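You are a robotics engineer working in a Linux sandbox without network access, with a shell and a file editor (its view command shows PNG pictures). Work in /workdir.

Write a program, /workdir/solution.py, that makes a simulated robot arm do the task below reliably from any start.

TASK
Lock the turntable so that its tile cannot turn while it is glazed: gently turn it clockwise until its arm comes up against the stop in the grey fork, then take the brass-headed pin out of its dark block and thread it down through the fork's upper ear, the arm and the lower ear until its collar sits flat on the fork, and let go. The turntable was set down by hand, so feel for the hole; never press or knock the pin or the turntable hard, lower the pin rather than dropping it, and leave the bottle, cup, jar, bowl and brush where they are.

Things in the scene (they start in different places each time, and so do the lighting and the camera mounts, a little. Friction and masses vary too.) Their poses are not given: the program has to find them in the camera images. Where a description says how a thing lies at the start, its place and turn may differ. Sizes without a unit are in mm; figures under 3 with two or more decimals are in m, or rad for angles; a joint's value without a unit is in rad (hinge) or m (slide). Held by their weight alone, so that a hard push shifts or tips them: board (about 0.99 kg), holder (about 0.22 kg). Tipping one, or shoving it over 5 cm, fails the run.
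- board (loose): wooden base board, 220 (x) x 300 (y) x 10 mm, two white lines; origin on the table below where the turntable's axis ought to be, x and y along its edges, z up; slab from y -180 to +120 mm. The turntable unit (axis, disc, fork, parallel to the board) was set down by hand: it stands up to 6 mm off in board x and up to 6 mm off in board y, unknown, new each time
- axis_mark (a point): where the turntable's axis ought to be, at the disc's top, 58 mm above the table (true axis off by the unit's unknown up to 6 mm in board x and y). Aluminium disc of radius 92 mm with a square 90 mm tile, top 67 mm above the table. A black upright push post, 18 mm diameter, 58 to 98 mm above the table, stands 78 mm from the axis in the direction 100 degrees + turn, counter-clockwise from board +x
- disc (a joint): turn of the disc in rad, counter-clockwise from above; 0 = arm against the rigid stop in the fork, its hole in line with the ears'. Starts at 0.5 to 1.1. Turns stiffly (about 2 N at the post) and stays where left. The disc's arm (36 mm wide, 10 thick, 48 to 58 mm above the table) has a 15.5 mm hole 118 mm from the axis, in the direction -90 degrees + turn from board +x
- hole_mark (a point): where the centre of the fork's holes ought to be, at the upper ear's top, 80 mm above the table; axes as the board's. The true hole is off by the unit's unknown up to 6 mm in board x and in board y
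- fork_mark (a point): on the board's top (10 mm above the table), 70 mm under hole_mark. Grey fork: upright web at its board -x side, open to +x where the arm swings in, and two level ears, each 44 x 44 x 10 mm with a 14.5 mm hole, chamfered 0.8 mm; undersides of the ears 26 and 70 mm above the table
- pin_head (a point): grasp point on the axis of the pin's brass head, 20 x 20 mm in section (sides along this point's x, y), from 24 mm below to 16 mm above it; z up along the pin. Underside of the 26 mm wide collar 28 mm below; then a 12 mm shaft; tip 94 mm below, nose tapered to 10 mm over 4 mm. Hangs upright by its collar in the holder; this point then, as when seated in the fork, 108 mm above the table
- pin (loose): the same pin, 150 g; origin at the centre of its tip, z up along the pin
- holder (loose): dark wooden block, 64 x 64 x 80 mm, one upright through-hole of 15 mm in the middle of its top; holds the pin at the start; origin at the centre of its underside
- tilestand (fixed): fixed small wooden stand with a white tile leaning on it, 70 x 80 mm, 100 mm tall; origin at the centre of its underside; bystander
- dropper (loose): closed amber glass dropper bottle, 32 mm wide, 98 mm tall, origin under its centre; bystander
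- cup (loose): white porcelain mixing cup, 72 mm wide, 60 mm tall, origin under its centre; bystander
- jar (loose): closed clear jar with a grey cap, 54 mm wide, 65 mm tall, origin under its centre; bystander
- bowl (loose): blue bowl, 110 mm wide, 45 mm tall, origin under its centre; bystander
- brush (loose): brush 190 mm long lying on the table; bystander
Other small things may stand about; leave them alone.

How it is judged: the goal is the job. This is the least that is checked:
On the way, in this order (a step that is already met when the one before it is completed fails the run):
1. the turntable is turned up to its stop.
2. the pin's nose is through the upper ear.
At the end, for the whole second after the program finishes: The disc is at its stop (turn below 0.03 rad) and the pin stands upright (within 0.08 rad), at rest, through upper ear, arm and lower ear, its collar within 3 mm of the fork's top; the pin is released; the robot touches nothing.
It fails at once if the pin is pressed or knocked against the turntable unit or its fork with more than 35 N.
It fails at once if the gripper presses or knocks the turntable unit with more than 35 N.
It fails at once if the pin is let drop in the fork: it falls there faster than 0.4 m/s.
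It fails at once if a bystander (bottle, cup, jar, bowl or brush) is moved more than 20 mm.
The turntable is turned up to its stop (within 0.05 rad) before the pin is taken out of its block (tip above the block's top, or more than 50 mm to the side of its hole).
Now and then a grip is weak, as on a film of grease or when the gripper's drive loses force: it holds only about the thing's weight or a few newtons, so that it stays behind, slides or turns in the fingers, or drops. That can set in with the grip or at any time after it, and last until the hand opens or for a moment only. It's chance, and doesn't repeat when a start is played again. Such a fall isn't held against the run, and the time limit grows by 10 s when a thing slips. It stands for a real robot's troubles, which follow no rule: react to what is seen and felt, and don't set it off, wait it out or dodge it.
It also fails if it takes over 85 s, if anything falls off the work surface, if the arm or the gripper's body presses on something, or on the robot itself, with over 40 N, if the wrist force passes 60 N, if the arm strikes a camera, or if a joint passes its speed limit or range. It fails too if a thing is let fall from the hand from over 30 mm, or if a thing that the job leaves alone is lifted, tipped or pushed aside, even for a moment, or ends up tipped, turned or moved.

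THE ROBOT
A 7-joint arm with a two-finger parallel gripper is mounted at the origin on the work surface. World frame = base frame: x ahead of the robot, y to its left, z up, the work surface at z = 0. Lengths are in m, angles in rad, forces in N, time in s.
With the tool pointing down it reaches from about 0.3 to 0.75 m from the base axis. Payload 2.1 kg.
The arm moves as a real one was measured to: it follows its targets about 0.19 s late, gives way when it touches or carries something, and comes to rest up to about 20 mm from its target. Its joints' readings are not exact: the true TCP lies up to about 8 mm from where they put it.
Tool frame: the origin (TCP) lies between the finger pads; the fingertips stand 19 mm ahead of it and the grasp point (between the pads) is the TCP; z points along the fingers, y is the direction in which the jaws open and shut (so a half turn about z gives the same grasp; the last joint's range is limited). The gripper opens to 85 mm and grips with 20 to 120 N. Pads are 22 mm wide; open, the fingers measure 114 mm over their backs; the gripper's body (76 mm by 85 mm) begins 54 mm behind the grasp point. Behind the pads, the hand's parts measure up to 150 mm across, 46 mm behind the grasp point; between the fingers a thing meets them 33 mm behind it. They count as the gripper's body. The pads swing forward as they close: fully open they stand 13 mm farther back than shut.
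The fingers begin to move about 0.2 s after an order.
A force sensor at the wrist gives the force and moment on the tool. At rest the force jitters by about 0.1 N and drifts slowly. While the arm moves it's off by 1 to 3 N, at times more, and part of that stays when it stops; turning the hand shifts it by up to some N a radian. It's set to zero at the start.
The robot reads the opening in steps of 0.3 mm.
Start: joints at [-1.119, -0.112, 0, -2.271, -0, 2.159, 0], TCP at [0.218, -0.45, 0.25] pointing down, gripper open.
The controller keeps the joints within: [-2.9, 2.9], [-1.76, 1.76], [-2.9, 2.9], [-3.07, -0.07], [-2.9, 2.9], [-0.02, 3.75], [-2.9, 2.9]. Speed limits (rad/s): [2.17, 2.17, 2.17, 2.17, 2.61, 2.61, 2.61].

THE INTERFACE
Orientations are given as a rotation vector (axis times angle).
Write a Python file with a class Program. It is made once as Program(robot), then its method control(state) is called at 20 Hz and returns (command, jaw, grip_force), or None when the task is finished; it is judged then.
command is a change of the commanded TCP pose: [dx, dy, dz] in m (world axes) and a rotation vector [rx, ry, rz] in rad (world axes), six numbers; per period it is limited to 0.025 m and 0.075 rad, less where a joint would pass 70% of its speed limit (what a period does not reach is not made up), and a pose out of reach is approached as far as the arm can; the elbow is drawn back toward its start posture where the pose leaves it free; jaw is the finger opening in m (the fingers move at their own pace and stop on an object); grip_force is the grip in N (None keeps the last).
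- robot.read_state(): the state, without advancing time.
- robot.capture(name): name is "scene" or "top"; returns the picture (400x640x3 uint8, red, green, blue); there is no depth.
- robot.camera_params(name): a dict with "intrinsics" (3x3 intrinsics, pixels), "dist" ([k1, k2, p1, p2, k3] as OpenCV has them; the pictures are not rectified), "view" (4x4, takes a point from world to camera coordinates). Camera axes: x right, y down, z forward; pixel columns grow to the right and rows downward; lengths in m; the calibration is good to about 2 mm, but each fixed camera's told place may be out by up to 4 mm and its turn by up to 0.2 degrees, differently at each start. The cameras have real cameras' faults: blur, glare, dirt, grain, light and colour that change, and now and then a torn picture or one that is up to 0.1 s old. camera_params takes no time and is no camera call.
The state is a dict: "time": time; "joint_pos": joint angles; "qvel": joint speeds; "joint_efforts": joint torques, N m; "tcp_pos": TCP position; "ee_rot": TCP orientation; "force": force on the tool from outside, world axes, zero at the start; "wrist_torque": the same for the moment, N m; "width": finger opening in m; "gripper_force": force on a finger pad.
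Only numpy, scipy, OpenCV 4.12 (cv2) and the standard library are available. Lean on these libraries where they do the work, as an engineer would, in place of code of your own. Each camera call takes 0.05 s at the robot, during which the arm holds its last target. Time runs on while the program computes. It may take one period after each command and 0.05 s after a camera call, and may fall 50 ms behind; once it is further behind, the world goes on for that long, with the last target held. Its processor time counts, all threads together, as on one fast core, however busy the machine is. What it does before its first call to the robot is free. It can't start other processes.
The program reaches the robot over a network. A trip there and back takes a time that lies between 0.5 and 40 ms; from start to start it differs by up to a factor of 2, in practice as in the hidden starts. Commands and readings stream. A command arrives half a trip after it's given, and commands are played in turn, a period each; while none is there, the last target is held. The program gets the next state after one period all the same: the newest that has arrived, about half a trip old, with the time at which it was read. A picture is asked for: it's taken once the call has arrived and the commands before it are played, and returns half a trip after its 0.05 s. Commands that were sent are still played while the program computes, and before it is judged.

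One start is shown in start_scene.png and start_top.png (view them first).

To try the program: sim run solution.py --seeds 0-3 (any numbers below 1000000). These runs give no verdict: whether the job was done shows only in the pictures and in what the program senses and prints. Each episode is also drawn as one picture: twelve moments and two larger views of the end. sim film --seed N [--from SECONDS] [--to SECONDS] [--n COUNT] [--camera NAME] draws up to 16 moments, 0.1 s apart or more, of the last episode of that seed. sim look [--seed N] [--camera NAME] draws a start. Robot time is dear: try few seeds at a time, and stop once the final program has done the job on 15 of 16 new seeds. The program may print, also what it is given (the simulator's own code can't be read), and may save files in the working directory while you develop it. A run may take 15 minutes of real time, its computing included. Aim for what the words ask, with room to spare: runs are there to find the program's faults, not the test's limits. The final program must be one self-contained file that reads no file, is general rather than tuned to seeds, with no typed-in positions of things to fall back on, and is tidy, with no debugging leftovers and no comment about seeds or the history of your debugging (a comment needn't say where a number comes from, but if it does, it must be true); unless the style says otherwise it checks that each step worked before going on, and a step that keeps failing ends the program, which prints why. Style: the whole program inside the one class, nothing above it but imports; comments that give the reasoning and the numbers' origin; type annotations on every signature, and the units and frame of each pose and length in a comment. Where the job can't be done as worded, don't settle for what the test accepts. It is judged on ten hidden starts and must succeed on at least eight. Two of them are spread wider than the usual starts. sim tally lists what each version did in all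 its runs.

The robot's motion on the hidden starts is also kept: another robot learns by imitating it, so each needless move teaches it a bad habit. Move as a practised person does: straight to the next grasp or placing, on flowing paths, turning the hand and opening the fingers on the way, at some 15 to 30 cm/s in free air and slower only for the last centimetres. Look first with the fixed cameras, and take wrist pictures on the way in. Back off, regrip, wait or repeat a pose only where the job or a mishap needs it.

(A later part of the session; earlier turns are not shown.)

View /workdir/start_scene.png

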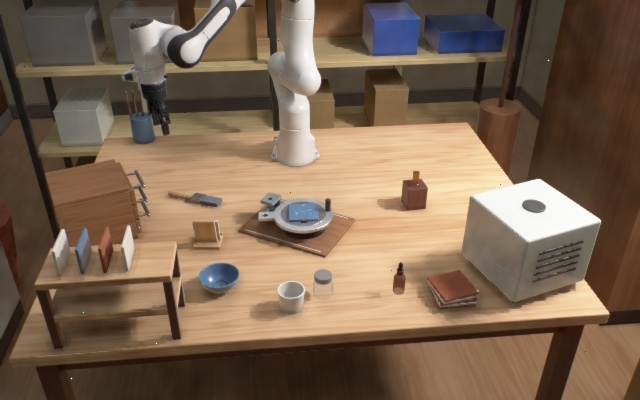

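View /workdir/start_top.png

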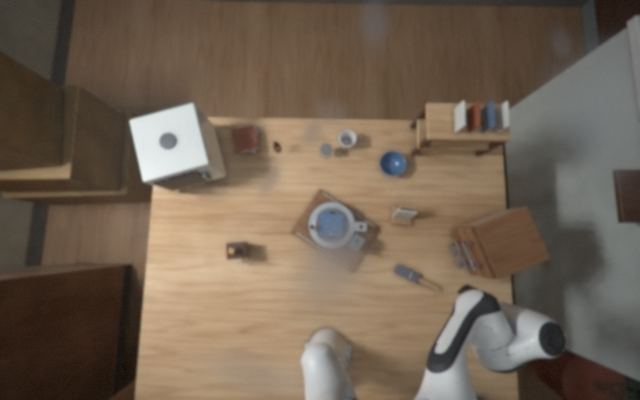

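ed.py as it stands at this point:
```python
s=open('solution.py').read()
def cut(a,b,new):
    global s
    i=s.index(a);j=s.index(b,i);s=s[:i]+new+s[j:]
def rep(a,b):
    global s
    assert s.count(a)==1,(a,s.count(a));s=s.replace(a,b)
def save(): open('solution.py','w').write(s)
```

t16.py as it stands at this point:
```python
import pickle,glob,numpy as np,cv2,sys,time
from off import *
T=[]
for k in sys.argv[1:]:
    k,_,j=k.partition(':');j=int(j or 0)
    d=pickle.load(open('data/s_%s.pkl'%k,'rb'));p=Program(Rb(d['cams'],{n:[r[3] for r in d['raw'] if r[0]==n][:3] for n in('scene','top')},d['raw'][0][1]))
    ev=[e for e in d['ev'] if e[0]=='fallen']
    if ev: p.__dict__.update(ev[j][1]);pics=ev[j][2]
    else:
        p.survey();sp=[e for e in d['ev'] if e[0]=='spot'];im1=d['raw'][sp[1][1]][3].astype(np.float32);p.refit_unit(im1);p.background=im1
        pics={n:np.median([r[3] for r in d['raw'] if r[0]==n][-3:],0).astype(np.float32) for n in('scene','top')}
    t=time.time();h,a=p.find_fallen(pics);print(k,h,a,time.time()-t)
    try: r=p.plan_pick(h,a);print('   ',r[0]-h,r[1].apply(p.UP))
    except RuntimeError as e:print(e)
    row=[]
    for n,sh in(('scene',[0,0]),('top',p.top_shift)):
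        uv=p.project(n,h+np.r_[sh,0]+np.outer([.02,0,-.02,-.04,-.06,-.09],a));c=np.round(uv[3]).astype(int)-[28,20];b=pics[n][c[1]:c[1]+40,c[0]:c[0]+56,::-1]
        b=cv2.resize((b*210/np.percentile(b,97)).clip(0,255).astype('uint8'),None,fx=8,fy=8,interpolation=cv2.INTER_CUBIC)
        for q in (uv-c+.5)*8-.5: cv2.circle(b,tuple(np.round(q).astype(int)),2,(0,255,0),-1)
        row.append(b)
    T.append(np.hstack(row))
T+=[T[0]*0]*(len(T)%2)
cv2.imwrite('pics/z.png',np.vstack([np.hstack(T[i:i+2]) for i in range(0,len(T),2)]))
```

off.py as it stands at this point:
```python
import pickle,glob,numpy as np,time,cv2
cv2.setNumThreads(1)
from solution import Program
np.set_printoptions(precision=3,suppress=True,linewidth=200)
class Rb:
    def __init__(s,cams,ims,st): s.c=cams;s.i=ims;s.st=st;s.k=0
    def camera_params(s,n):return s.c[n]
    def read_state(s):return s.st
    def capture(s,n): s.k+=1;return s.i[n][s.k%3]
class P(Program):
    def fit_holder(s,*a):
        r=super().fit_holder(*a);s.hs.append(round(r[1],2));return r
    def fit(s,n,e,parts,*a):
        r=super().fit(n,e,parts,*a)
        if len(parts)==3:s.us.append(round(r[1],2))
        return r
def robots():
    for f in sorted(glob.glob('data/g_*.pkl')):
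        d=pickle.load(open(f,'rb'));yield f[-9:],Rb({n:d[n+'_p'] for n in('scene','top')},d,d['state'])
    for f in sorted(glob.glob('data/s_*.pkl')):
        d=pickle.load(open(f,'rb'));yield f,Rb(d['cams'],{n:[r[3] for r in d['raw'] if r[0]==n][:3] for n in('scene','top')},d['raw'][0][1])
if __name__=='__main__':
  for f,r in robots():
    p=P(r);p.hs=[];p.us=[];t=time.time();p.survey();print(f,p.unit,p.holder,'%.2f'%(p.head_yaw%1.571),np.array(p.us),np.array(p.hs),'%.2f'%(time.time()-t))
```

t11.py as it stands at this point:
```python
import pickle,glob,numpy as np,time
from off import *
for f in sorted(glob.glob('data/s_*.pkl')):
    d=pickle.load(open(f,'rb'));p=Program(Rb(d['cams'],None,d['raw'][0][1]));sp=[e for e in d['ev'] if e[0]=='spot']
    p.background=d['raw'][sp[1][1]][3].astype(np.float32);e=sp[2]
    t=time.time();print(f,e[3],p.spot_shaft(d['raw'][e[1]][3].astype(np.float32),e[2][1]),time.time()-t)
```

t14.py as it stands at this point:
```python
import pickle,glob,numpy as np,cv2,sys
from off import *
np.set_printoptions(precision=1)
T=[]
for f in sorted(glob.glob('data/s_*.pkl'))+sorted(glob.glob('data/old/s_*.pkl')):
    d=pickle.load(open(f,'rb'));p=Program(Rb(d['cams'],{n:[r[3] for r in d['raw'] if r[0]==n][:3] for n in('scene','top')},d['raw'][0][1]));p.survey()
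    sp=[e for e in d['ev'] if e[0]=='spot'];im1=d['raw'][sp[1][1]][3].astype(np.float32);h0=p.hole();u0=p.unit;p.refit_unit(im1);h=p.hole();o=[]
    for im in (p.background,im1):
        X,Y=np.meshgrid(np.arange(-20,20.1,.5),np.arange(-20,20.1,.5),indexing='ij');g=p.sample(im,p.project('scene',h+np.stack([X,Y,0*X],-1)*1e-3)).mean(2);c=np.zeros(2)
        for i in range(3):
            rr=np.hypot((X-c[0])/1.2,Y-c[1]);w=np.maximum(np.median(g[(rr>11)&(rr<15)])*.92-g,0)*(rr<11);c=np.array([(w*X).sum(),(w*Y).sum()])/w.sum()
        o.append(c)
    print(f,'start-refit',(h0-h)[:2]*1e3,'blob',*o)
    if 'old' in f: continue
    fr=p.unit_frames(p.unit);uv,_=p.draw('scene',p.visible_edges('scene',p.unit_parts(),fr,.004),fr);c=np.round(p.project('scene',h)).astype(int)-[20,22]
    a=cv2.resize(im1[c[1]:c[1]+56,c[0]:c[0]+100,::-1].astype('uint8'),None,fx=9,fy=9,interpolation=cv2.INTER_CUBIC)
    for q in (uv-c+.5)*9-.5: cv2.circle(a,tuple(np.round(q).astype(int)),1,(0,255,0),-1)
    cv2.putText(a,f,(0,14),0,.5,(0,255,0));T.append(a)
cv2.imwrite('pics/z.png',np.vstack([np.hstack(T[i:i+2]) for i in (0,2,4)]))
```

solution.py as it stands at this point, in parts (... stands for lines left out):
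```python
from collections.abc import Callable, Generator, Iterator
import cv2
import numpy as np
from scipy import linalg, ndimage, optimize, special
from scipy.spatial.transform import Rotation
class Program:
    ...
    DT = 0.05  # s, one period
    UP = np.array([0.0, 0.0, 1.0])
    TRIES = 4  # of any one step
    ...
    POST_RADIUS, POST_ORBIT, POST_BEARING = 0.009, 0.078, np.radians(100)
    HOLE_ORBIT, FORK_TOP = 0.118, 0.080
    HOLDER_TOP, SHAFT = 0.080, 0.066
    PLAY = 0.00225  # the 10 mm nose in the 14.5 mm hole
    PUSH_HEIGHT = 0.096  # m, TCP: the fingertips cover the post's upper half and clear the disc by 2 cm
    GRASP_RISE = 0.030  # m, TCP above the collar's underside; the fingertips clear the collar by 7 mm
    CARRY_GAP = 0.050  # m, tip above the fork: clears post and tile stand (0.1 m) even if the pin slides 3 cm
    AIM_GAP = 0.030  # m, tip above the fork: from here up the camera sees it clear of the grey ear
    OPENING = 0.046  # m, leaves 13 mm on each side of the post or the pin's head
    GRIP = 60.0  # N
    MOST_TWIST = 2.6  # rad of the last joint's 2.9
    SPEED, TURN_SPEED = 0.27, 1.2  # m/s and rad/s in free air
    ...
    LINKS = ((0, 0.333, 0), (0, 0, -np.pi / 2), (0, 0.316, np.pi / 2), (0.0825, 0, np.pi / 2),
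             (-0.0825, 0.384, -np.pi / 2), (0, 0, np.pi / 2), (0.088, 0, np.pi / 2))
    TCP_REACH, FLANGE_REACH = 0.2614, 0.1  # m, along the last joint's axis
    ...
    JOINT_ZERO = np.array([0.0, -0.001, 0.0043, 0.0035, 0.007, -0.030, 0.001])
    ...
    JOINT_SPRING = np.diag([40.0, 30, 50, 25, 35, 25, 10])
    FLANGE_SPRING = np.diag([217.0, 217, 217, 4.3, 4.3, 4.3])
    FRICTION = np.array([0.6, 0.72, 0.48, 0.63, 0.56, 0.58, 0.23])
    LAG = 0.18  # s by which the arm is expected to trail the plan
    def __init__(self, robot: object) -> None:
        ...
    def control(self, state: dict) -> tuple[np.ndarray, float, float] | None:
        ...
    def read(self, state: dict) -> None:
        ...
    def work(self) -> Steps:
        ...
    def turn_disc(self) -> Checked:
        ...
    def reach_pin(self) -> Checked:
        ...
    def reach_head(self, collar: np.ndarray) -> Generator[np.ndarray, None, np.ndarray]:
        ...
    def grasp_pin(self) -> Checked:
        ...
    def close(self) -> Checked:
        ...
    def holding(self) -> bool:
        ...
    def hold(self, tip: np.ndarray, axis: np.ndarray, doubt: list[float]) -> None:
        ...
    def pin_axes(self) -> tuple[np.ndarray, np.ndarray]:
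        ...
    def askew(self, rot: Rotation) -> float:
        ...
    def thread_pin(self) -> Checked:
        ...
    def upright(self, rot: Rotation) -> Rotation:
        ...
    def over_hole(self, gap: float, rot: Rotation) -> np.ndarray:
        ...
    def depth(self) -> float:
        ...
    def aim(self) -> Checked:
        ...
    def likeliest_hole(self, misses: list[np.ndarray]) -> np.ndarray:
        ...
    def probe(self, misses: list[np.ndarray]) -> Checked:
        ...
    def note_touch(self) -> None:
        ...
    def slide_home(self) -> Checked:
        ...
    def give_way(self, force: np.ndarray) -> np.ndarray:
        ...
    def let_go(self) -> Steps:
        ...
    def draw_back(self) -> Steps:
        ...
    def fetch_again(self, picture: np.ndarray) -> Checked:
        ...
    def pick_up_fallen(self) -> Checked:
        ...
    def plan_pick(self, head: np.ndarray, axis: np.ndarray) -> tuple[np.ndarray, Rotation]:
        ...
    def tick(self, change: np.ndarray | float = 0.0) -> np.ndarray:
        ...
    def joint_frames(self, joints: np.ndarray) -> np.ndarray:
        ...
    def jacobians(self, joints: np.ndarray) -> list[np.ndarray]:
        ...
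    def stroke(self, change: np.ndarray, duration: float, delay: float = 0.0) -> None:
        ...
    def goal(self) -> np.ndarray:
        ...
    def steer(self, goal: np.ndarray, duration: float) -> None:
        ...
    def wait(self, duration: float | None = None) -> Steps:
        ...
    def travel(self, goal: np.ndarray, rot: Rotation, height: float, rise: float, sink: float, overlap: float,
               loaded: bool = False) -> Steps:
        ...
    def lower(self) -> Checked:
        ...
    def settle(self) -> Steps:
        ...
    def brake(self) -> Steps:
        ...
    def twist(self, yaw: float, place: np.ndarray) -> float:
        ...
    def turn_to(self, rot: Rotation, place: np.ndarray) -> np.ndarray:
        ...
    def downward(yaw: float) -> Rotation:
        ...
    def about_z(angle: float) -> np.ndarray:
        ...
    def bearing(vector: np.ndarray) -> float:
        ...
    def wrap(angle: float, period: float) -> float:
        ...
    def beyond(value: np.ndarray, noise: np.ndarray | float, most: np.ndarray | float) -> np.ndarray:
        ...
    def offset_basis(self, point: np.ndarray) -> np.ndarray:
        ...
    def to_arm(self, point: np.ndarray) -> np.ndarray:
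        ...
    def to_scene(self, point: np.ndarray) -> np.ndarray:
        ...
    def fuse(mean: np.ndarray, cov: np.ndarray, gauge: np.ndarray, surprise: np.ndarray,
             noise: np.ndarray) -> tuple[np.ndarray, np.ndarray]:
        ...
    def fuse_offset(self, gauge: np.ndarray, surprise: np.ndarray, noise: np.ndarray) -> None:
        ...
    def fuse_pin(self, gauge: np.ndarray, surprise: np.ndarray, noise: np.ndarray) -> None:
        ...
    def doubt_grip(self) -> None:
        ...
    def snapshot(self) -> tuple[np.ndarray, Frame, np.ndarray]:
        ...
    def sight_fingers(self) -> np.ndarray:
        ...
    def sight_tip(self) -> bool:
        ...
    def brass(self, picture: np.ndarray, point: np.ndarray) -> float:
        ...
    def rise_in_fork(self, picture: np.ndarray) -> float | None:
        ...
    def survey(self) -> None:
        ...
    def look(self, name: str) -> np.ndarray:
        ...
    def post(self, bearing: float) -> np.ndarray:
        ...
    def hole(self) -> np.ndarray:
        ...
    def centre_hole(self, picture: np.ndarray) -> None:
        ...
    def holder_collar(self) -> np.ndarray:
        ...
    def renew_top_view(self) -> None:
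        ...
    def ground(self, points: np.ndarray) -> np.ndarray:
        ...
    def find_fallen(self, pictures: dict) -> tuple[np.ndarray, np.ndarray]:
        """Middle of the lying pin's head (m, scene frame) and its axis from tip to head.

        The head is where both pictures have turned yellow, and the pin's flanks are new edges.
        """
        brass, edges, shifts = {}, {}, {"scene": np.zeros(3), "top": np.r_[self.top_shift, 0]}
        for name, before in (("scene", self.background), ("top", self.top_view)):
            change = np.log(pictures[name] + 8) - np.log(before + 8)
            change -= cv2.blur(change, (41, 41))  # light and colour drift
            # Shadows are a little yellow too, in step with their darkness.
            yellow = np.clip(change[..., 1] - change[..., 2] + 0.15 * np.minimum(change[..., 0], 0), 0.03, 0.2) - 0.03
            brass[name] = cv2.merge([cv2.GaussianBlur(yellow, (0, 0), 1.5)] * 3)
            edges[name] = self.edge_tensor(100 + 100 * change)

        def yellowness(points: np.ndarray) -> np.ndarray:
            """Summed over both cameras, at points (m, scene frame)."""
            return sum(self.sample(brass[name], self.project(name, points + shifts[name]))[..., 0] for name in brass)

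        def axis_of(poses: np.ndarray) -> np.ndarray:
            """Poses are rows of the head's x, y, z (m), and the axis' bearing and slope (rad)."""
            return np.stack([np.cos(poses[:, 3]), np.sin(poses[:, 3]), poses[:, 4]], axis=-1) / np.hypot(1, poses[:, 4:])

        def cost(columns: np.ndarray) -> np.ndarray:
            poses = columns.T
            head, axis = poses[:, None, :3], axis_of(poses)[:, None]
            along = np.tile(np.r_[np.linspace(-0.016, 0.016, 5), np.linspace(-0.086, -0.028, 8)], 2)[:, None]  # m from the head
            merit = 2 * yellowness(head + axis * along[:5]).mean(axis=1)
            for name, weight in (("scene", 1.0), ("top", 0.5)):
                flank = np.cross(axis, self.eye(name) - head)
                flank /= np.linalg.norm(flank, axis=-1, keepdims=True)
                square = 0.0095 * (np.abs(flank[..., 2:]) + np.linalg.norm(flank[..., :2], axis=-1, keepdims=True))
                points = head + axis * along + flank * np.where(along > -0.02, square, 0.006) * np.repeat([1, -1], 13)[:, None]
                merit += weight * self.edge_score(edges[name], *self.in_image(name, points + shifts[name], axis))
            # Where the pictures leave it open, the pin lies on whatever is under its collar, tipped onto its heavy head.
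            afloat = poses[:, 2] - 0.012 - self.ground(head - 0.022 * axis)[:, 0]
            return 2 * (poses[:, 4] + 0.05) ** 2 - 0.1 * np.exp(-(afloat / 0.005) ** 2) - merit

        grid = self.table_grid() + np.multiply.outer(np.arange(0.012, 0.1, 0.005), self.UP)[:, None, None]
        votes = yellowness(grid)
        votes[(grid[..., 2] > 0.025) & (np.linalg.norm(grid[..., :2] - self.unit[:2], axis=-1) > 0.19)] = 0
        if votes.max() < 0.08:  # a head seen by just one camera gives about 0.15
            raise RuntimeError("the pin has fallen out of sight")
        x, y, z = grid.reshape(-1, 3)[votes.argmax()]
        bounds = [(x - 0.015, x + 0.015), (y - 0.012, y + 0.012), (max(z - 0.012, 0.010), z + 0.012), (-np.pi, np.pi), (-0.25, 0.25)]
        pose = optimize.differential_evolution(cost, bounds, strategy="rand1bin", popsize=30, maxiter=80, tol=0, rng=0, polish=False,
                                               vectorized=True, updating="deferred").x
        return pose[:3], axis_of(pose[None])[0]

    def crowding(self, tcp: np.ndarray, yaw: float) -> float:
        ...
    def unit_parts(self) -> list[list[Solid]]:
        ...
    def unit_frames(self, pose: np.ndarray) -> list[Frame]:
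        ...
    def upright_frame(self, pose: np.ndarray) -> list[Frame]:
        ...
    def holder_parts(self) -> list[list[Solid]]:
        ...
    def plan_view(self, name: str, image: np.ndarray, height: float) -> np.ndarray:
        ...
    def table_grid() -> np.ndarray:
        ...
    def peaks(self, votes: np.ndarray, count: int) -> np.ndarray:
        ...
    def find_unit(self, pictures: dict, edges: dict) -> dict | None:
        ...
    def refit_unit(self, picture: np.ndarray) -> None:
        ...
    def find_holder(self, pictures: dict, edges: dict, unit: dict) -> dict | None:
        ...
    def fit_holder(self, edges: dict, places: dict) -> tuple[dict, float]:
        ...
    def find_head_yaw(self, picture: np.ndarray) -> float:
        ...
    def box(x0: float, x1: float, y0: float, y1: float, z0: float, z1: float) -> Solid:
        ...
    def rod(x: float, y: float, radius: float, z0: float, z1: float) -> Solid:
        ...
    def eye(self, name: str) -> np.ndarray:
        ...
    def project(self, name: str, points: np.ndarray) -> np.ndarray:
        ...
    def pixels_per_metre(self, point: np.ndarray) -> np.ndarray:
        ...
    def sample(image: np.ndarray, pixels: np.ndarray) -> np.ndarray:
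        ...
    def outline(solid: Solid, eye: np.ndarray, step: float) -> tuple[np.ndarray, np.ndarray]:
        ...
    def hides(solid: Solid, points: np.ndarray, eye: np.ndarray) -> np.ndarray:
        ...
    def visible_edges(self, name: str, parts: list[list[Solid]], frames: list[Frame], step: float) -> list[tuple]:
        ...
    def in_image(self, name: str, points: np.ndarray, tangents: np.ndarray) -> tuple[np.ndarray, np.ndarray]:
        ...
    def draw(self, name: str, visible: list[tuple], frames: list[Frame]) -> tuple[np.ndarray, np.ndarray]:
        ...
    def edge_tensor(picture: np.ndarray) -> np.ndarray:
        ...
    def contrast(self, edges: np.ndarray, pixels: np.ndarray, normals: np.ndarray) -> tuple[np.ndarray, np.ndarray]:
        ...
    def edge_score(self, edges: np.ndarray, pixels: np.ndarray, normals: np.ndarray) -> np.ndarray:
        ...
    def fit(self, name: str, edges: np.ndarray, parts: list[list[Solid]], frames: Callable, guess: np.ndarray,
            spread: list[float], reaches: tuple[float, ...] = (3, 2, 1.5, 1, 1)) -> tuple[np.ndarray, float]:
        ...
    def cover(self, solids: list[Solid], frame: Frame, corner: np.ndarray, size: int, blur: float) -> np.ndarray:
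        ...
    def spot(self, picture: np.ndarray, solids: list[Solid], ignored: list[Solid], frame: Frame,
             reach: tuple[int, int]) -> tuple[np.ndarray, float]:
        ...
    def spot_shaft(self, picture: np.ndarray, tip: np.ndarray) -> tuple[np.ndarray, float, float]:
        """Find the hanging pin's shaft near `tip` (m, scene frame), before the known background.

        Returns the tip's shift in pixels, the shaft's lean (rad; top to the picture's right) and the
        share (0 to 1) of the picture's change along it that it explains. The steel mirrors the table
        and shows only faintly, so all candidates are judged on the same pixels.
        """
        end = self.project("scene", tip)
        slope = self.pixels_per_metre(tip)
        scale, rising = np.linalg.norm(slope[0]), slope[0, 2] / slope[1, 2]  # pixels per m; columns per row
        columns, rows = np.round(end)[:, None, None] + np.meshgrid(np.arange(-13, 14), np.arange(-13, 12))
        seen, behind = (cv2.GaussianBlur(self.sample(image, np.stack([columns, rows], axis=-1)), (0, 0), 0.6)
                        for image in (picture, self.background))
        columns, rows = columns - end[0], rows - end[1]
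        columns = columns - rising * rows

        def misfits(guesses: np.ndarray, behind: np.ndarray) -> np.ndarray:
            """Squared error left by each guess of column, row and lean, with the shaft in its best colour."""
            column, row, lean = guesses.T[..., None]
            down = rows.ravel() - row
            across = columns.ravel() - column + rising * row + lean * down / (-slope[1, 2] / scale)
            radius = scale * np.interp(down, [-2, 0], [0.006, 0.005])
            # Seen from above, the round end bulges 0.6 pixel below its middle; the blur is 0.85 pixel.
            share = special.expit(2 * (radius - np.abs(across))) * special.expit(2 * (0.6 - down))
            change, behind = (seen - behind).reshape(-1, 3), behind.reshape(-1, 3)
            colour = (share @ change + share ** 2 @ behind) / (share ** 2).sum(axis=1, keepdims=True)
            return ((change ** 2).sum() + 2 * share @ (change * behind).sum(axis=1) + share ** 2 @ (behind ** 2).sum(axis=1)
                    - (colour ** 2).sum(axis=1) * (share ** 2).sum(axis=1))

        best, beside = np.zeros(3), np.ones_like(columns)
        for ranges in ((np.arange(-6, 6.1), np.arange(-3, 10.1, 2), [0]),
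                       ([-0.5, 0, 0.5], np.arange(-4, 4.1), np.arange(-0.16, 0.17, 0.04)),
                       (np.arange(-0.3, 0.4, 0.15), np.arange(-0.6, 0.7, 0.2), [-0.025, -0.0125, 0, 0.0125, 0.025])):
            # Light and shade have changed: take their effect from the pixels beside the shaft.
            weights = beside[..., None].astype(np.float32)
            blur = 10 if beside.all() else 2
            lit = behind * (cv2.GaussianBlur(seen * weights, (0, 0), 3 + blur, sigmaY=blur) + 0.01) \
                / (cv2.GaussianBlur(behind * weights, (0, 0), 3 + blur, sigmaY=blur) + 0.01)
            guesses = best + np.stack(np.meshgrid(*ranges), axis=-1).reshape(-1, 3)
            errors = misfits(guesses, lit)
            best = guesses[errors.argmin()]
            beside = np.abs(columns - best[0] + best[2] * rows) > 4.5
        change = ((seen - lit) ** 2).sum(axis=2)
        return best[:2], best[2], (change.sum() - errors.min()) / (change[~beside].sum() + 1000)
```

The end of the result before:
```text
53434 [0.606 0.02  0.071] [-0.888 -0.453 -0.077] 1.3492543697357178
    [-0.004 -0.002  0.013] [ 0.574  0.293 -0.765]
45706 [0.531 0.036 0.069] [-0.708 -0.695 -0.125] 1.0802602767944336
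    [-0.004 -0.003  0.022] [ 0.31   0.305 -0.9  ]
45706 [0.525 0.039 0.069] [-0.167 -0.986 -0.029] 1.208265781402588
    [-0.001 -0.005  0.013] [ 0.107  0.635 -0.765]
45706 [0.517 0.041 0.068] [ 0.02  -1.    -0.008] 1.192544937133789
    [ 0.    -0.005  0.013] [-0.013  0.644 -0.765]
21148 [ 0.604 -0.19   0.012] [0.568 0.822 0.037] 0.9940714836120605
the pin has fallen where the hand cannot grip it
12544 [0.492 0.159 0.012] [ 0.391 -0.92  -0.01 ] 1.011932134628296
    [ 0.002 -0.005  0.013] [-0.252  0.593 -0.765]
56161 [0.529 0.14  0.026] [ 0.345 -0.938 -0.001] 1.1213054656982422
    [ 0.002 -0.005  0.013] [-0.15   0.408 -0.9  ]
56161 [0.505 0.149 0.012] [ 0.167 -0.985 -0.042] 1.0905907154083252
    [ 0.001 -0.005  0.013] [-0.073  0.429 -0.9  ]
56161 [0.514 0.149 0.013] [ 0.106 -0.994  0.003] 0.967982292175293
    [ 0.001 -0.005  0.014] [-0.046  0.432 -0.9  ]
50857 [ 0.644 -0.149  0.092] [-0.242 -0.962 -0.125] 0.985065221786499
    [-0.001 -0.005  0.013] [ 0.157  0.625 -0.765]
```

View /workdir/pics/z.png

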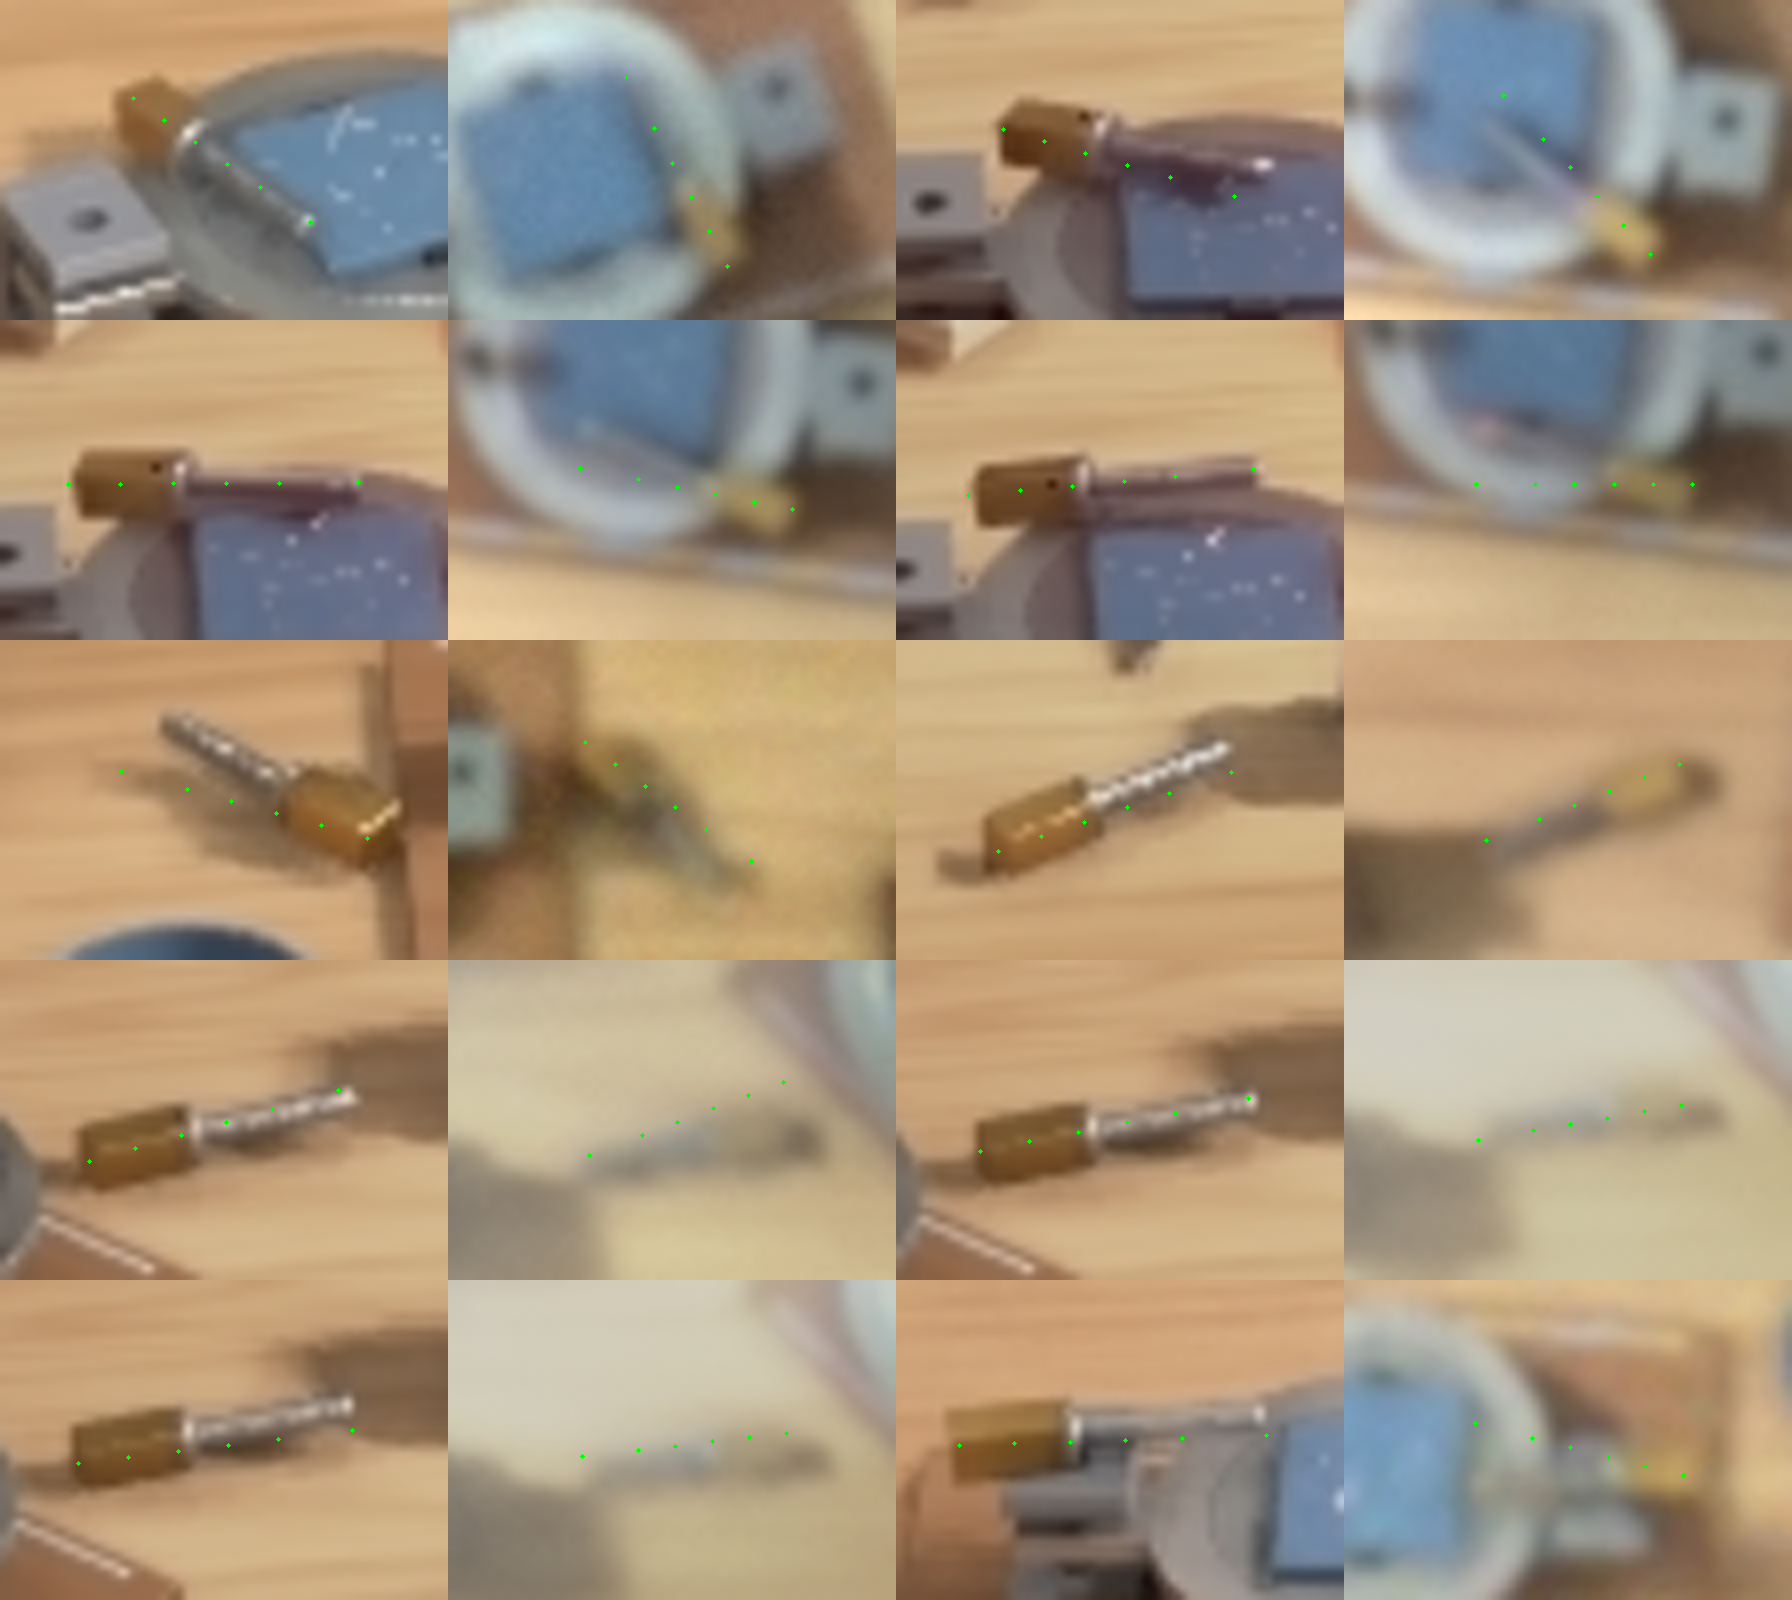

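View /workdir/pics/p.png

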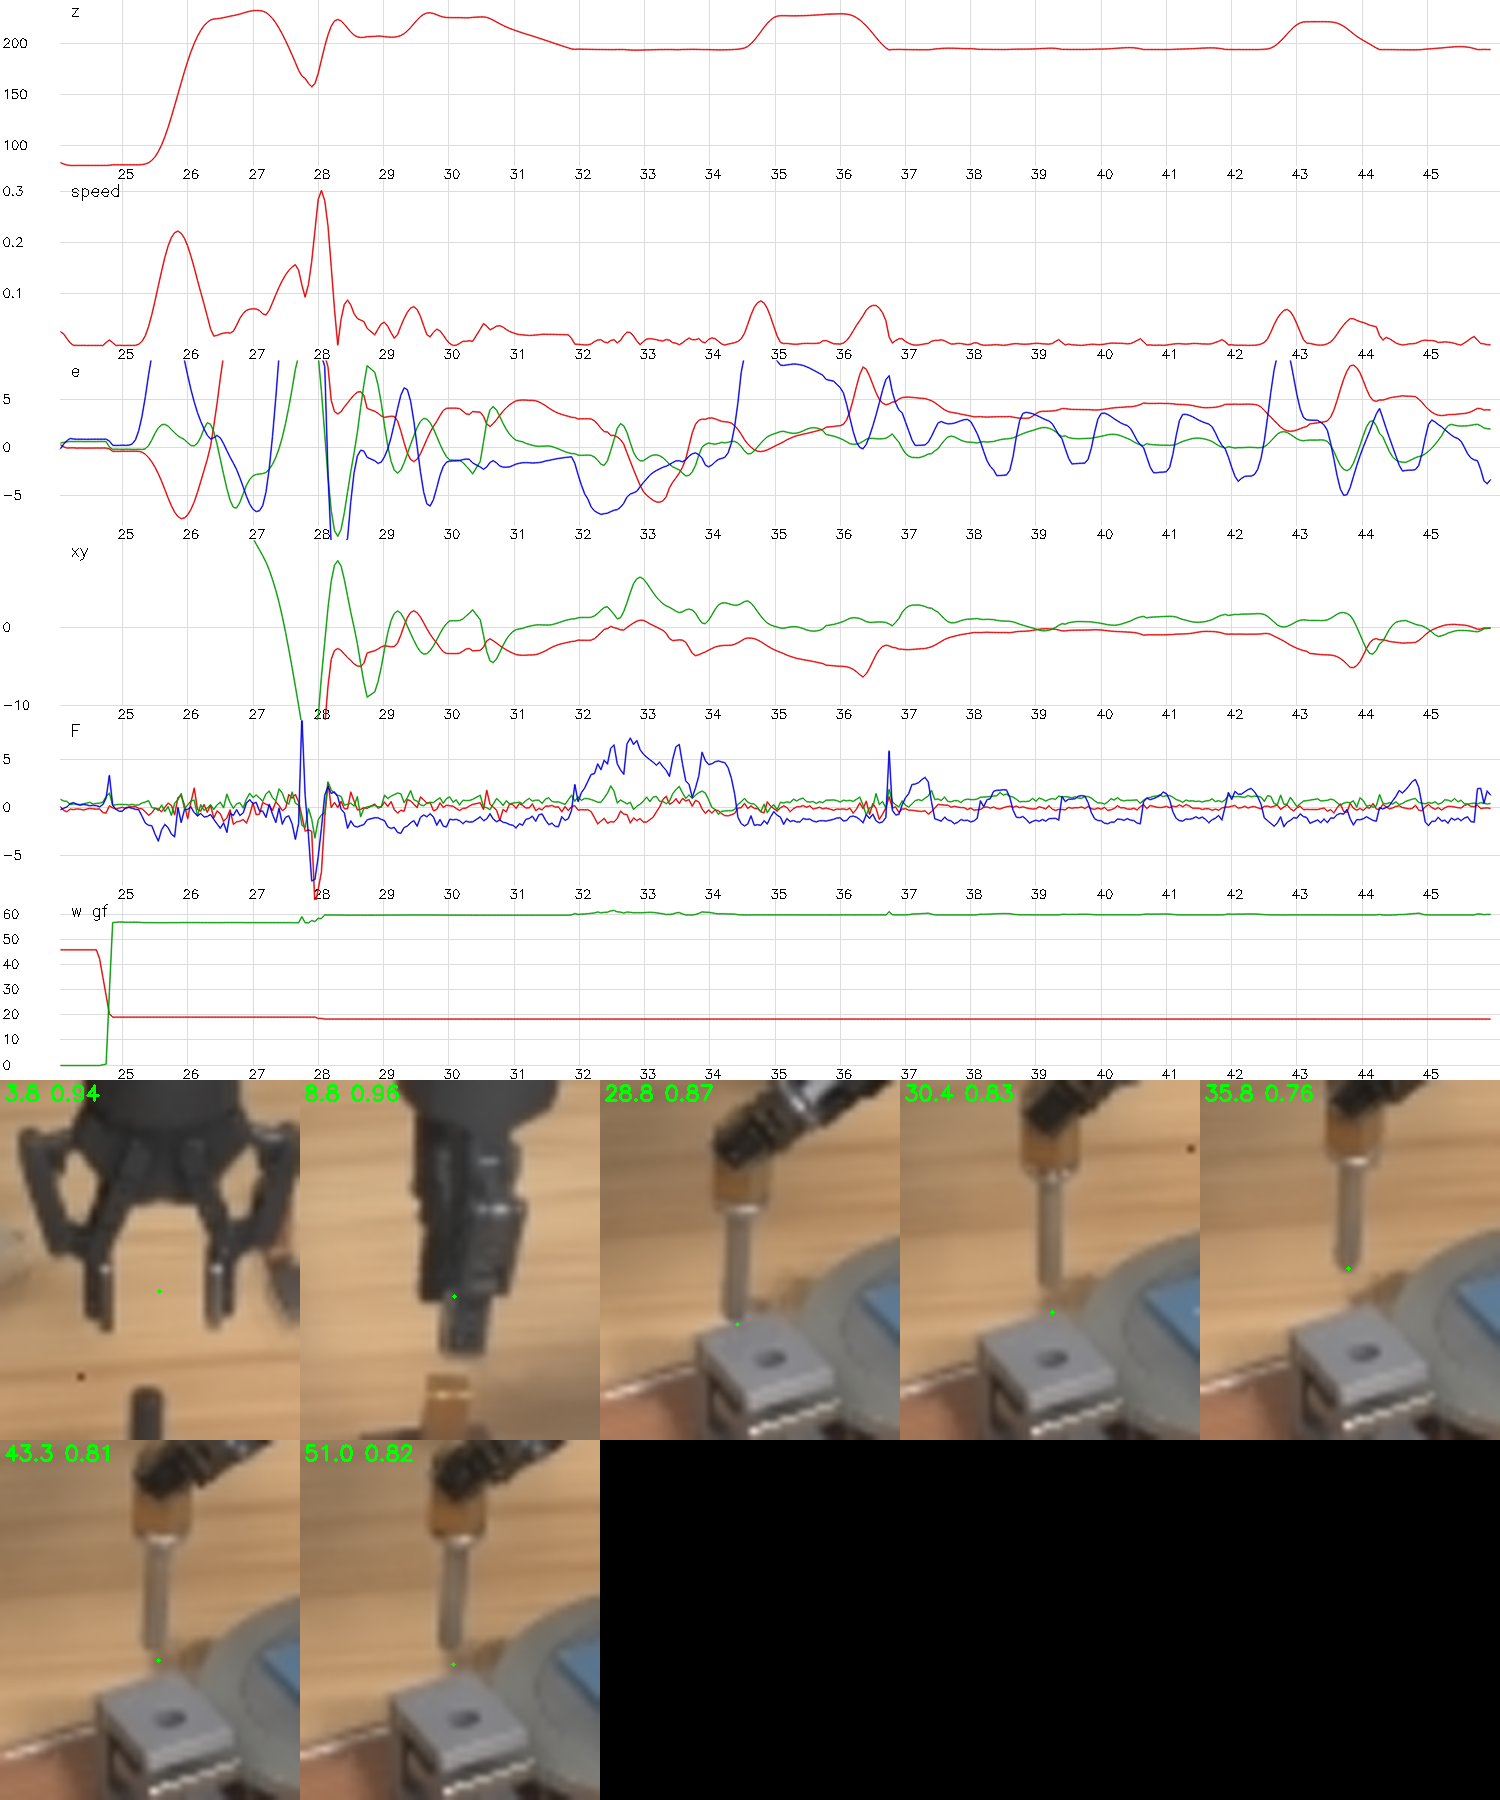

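```bash
cd /workdir; python3 - <<'E'
from ed import *
cut("            # Shadows are a little yellow too","        def yellowness",'''            # A shadow is darker and, in step with that, a little warmer. Most of both is taken out.
            shade = np.minimum(change[..., :1], 0)
            change -= shade * np.float32([0.85, 0.95, 1.1])
            yellow = np.clip(change[..., 1] - change[..., 2], 0.03, 0.2) - 0.03
            brass[name] = cv2.merge([cv2.GaussianBlur(yellow, (0, 0), 1.5)] * 3)
            edges[name] = self.edge_tensor(100 + 200 * change)

''')
rep("2 * (poses[:, 4] + 0.05) ** 2 - 0.1 * np.exp(-(afloat / 0.005) ** 2)","8 * (poses[:, 4] + 0.075) ** 2 - 0.15 * np.exp(-(afloat / 0.005) ** 2)")
rep("poses[:, 2] - 0.012 - self","poses[:, 2] - 0.0115 - self")
rep("(max(z - 0.012, 0.010), z + 0.012)","(max(z - 0.018, 0.010), z + 0.012)")
rep("(x - 0.015, x + 0.015)","(x - 0.028, x + 0.02)")
rep('''        columns, rows = columns - end[0], rows - end[1]
''','''        columns, rows = columns - end[0], rows - end[1]
        table = behind.mean(axis=(0, 1))
        metric = np.eye(3) - self.DAMP * np.outer(table, table) / (table @ table)  # mere darkening may be the hand's shadow
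''')
rep("change, behind = (seen - behind).reshape(-1, 3), behind.reshape(-1, 3)","change, behind = (seen - behind).reshape(-1, 3) @ metric, behind.reshape(-1, 3) @ metric")
rep("change = ((seen - lit) ** 2).sum(axis=2)","change = (((seen - lit) @ metric) ** 2).sum(axis=2)")
save()
E
OMP_NUM_THREADS=1 python3 t16.py 53434 45706 45706:1 45706:2 21148 12544 56161 56161:1 56161:2 50857 | grep -v "^  "; cat > t17.py <<'E'
import pickle,glob,numpy as np
from off import *
np.set_printoptions(precision=1)
for f in sorted(glob.glob('data/s_*.pkl'))+sorted(glob.glob('data/old/s_*.pkl')):
    d=pickle.load(open(f,'rb'));p=Program(Rb(d['cams'],None,d['raw'][0][1]))
    for j,e in enumerate([e for e in d['ev'] if e[0]=='spot' and e[2][0] is None]):
        if j and '53434' not in f: break
        p.background=e[5].astype(np.float32);o=[]
        for p.DAMP in (0,.5,.7,.85):
            r=p.spot_shaft(d['raw'][e[1]][3].astype(np.float32),e[2][1]);o.append('%5.1f %5.1f %6.3f %.2f |'%(*r[0],r[1],r[2]))
        print(f[5:].ljust(16),*o)
E
python3 t17.py; python3 - <<'E'
import pickle,numpy as np
np.set_printoptions(precision=2,suppress=True)
for k,ts in(('53434',(24,26,26.5,27,27.5,28,30,40)),('45706',(47,49,55)),('12544',(25,27,31))):
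    L=pickle.load(open('/workdir/data/s_%s.pkl'%k,'rb'))['log']
    for t in ts: print(k,t,[l for l in L if l[0]['time']>t][0][0]['joint_pos'])
E
```

View /workdir/pics/z.png

```text
53434 [0.607 0.017 0.07 ] [-0.863 -0.5   -0.073] 1.2042210102081299
45706 [0.53  0.036 0.069] [-0.686 -0.72  -0.103] 0.9821546077728271
45706 [0.525 0.039 0.069] [-0.164 -0.985 -0.048] 0.9606914520263672
45706 [0.519 0.041 0.069] [-0.153 -0.984 -0.094] 0.8752713203430176
21148 [ 0.604 -0.184  0.012] [ 0.73   0.678 -0.08 ] 0.9622087478637695
the pin has fallen where the hand cannot grip it
12544 [0.487 0.157 0.012] [ 0.427 -0.901 -0.073] 0.976036787033081
56161 [0.516 0.142 0.014] [ 0.182 -0.978 -0.1  ] 1.1084158420562744
56161 [0.508 0.149 0.012] [ 0.155 -0.986 -0.063] 1.2037174701690674
56161 [0.509 0.15  0.012] [ 0.187 -0.981 -0.048] 1.1345717906951904
50857 [ 0.641 -0.149  0.091] [ 0.029 -0.998 -0.064] 1.1270709037780762
s_12544.pkl        6.8  -0.4 -0.105 0.93 |   6.8  -0.4 -0.105 0.91 |   6.8  -0.4 -0.105 0.86 |   6.8  -0.2 -0.105 0.75 |
s_28341.pkl        0.0  -0.4  0.013 0.98 |   0.0  -0.4  0.013 0.97 |   0.0  -0.4  0.013 0.93 |   0.1  -0.6  0.000 0.81 |
s_28514.pkl        1.3   0.4  0.015 0.85 |   1.5   0.6  0.013 0.83 |   1.9   0.6  0.013 0.84 |   2.1   0.4  0.015 0.86 |
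s_33076.pkl       -1.0  -0.4  0.013 0.82 |  -0.9  -0.4  0.000 0.81 |  -0.7  -0.4 -0.015 0.80 |  -0.2  -0.4 -0.052 0.79 |
s_40665.pkl        1.1  -0.4  0.000 0.96 |   1.2  -0.4 -0.015 0.93 |   1.4  -0.2 -0.015 0.88 |   1.5   0.0  0.000 0.78 |
s_45706.pkl        6.8   2.6 -0.133 0.91 |   6.8   2.6 -0.133 0.90 |   6.8   2.6 -0.133 0.86 |   6.8   1.6 -0.145 0.76 |
s_49418.pkl        0.6   0.4  0.013 0.95 |   0.6   0.4  0.013 0.93 |   0.5   0.2  0.013 0.91 |   0.5  -0.2  0.013 0.82 |
s_53434.pkl       -2.1   4.8  0.013 0.87 |  -2.4   4.2  0.028 0.85 |  -2.4   4.0  0.040 0.83 |  -2.2   3.6  0.055 0.82 |
s_53434.pkl       -0.2   3.6 -0.025 0.83 |  -0.2   3.4 -0.025 0.81 |   0.1   3.4 -0.040 0.78 |   0.1   3.2 -0.012 0.74 |
s_53434.pkl       -0.5  -4.2  0.028 0.76 |  -0.5  -4.2  0.040 0.73 |  -0.4  -4.2  0.040 0.70 |   0.6   1.8 -0.025 0.63 |
s_53434.pkl        0.6   1.4 -0.025 0.81 |   1.0   2.6 -0.040 0.79 |   1.0   2.8 -0.027 0.76 |   1.0   3.0  0.000 0.73 |
s_53434.pkl       -0.1   1.8  0.000 0.82 |   0.0   2.4 -0.012 0.81 |   0.0   2.6  0.000 0.79 |   0.1   2.8  0.000 0.76 |
s_9560.pkl         0.0   0.0  0.013 0.95 |   0.0   0.0  0.013 0.94 |   0.0   0.0  0.013 0.92 |  -0.1   0.0  0.025 0.87 |
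old/s_12544.pkl    0.6  -0.4  0.015 0.96 |   0.8  -0.4 -0.012 0.94 |   0.8  -0.4  0.000 0.89 |   1.1  -0.2 -0.012 0.77 |
old/s_20585.pkl    2.0   0.6 -0.052 0.96 |   2.0   0.6 -0.040 0.94 |   1.9   0.4 -0.027 0.91 |   1.6   0.0  0.000 0.80 |
old/s_21623.pkl    0.6   0.4 -0.012 0.97 |   0.6   0.4 -0.012 0.95 |   0.6   0.2 -0.012 0.90 |   0.8   0.0 -0.025 0.76 |
old/s_28514.pkl    1.4  -1.0  0.025 0.82 |   1.6  -0.6  0.015 0.80 |   2.0  -0.2  0.013 0.80 |   2.2   0.4  0.025 0.83 |
old/s_39490.pkl    0.3  -0.6  0.000 0.96 |   0.3  -0.6  0.000 0.93 |   0.5  -0.6 -0.012 0.88 |   1.0  -0.4 -0.012 0.78 |
old/s_46924.pkl   -0.1  -1.0  0.013 0.96 |   0.0  -0.8  0.000 0.93 |   0.1  -0.6  0.000 0.89 |   0.3   0.0  0.000 0.87 |
old/s_47216.pkl    0.3   0.4 -0.015 0.96 |   0.3   0.4  0.000 0.93 |   0.3   0.2  0.013 0.90 |   0.5  -0.4  0.013 0.87 |
old/s_50857.pkl    1.5   0.4 -0.015 0.97 |   1.4   0.2  0.000 0.94 |   1.5   0.2 -0.012 0.90 |   1.5  -0.2  0.013 0.78 |
old/s_56161.pkl    0.6   0.8 -0.025 0.89 |   0.6   0.8 -0.025 0.87 |   0.6   0.6 -0.025 0.83 |   0.8   0.4 -0.025 0.72 |
old/s_61727.pkl    0.0   0.0 -0.012 0.97 |   0.0   0.0 -0.012 0.93 |   0.0   0.2  0.000 0.86 |   0.0   0.2  0.013 0.78 |
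old/s_9560.pkl     1.0  -0.6  0.000 0.84 |   1.0  -0.6  0.013 0.83 |   1.0  -0.6  0.040 0.82 |   1.4  -0.6  0.025 0.82 |
53434 24 [ 0.15  0.33 -0.13 -2.27  1.89  2.83 -2.25]
53434 26 [ 0.15  0.09 -0.12 -2.35  1.37  2.88 -1.73]
53434 26.5 [ 0.12  0.02 -0.12 -2.36  0.65  2.79 -1.12]
53434 27 [ 0.14  0.23 -0.13 -1.91 -0.05  2.2  -0.67]
53434 27.5 [ 0.24  0.69 -0.15 -1.28 -0.29  1.57 -0.71]
53434 28 [ 0.26  1.04 -0.2  -0.76 -0.35  1.28 -0.82]
53434 30 [ 0.32  1.04 -0.34 -0.68 -0.26  1.26 -0.89]
53434 40 [ 0.35  1.21 -0.54 -0.5  -0.1   1.21 -0.96]
45706 47 [-0.39  0.39  0.22 -2.16  0.72  2.2   0.74]
45706 49 [-0.3   0.09  0.21 -2.13  0.39  2.11  1.15]
45706 55 [ 0.54  0.41 -0.2  -1.98 -0.97  1.88  2.34]
12544 25 [-0.19  0.56  0.24 -2.08  0.59  2.21  0.65]
12544 27 [-0.2  -0.13  0.2  -2.36 -0.02  2.26  1.07]
12544 31 [-0.42 -0.15  0.25 -2.66 -1.61  2.55  2.29]
```

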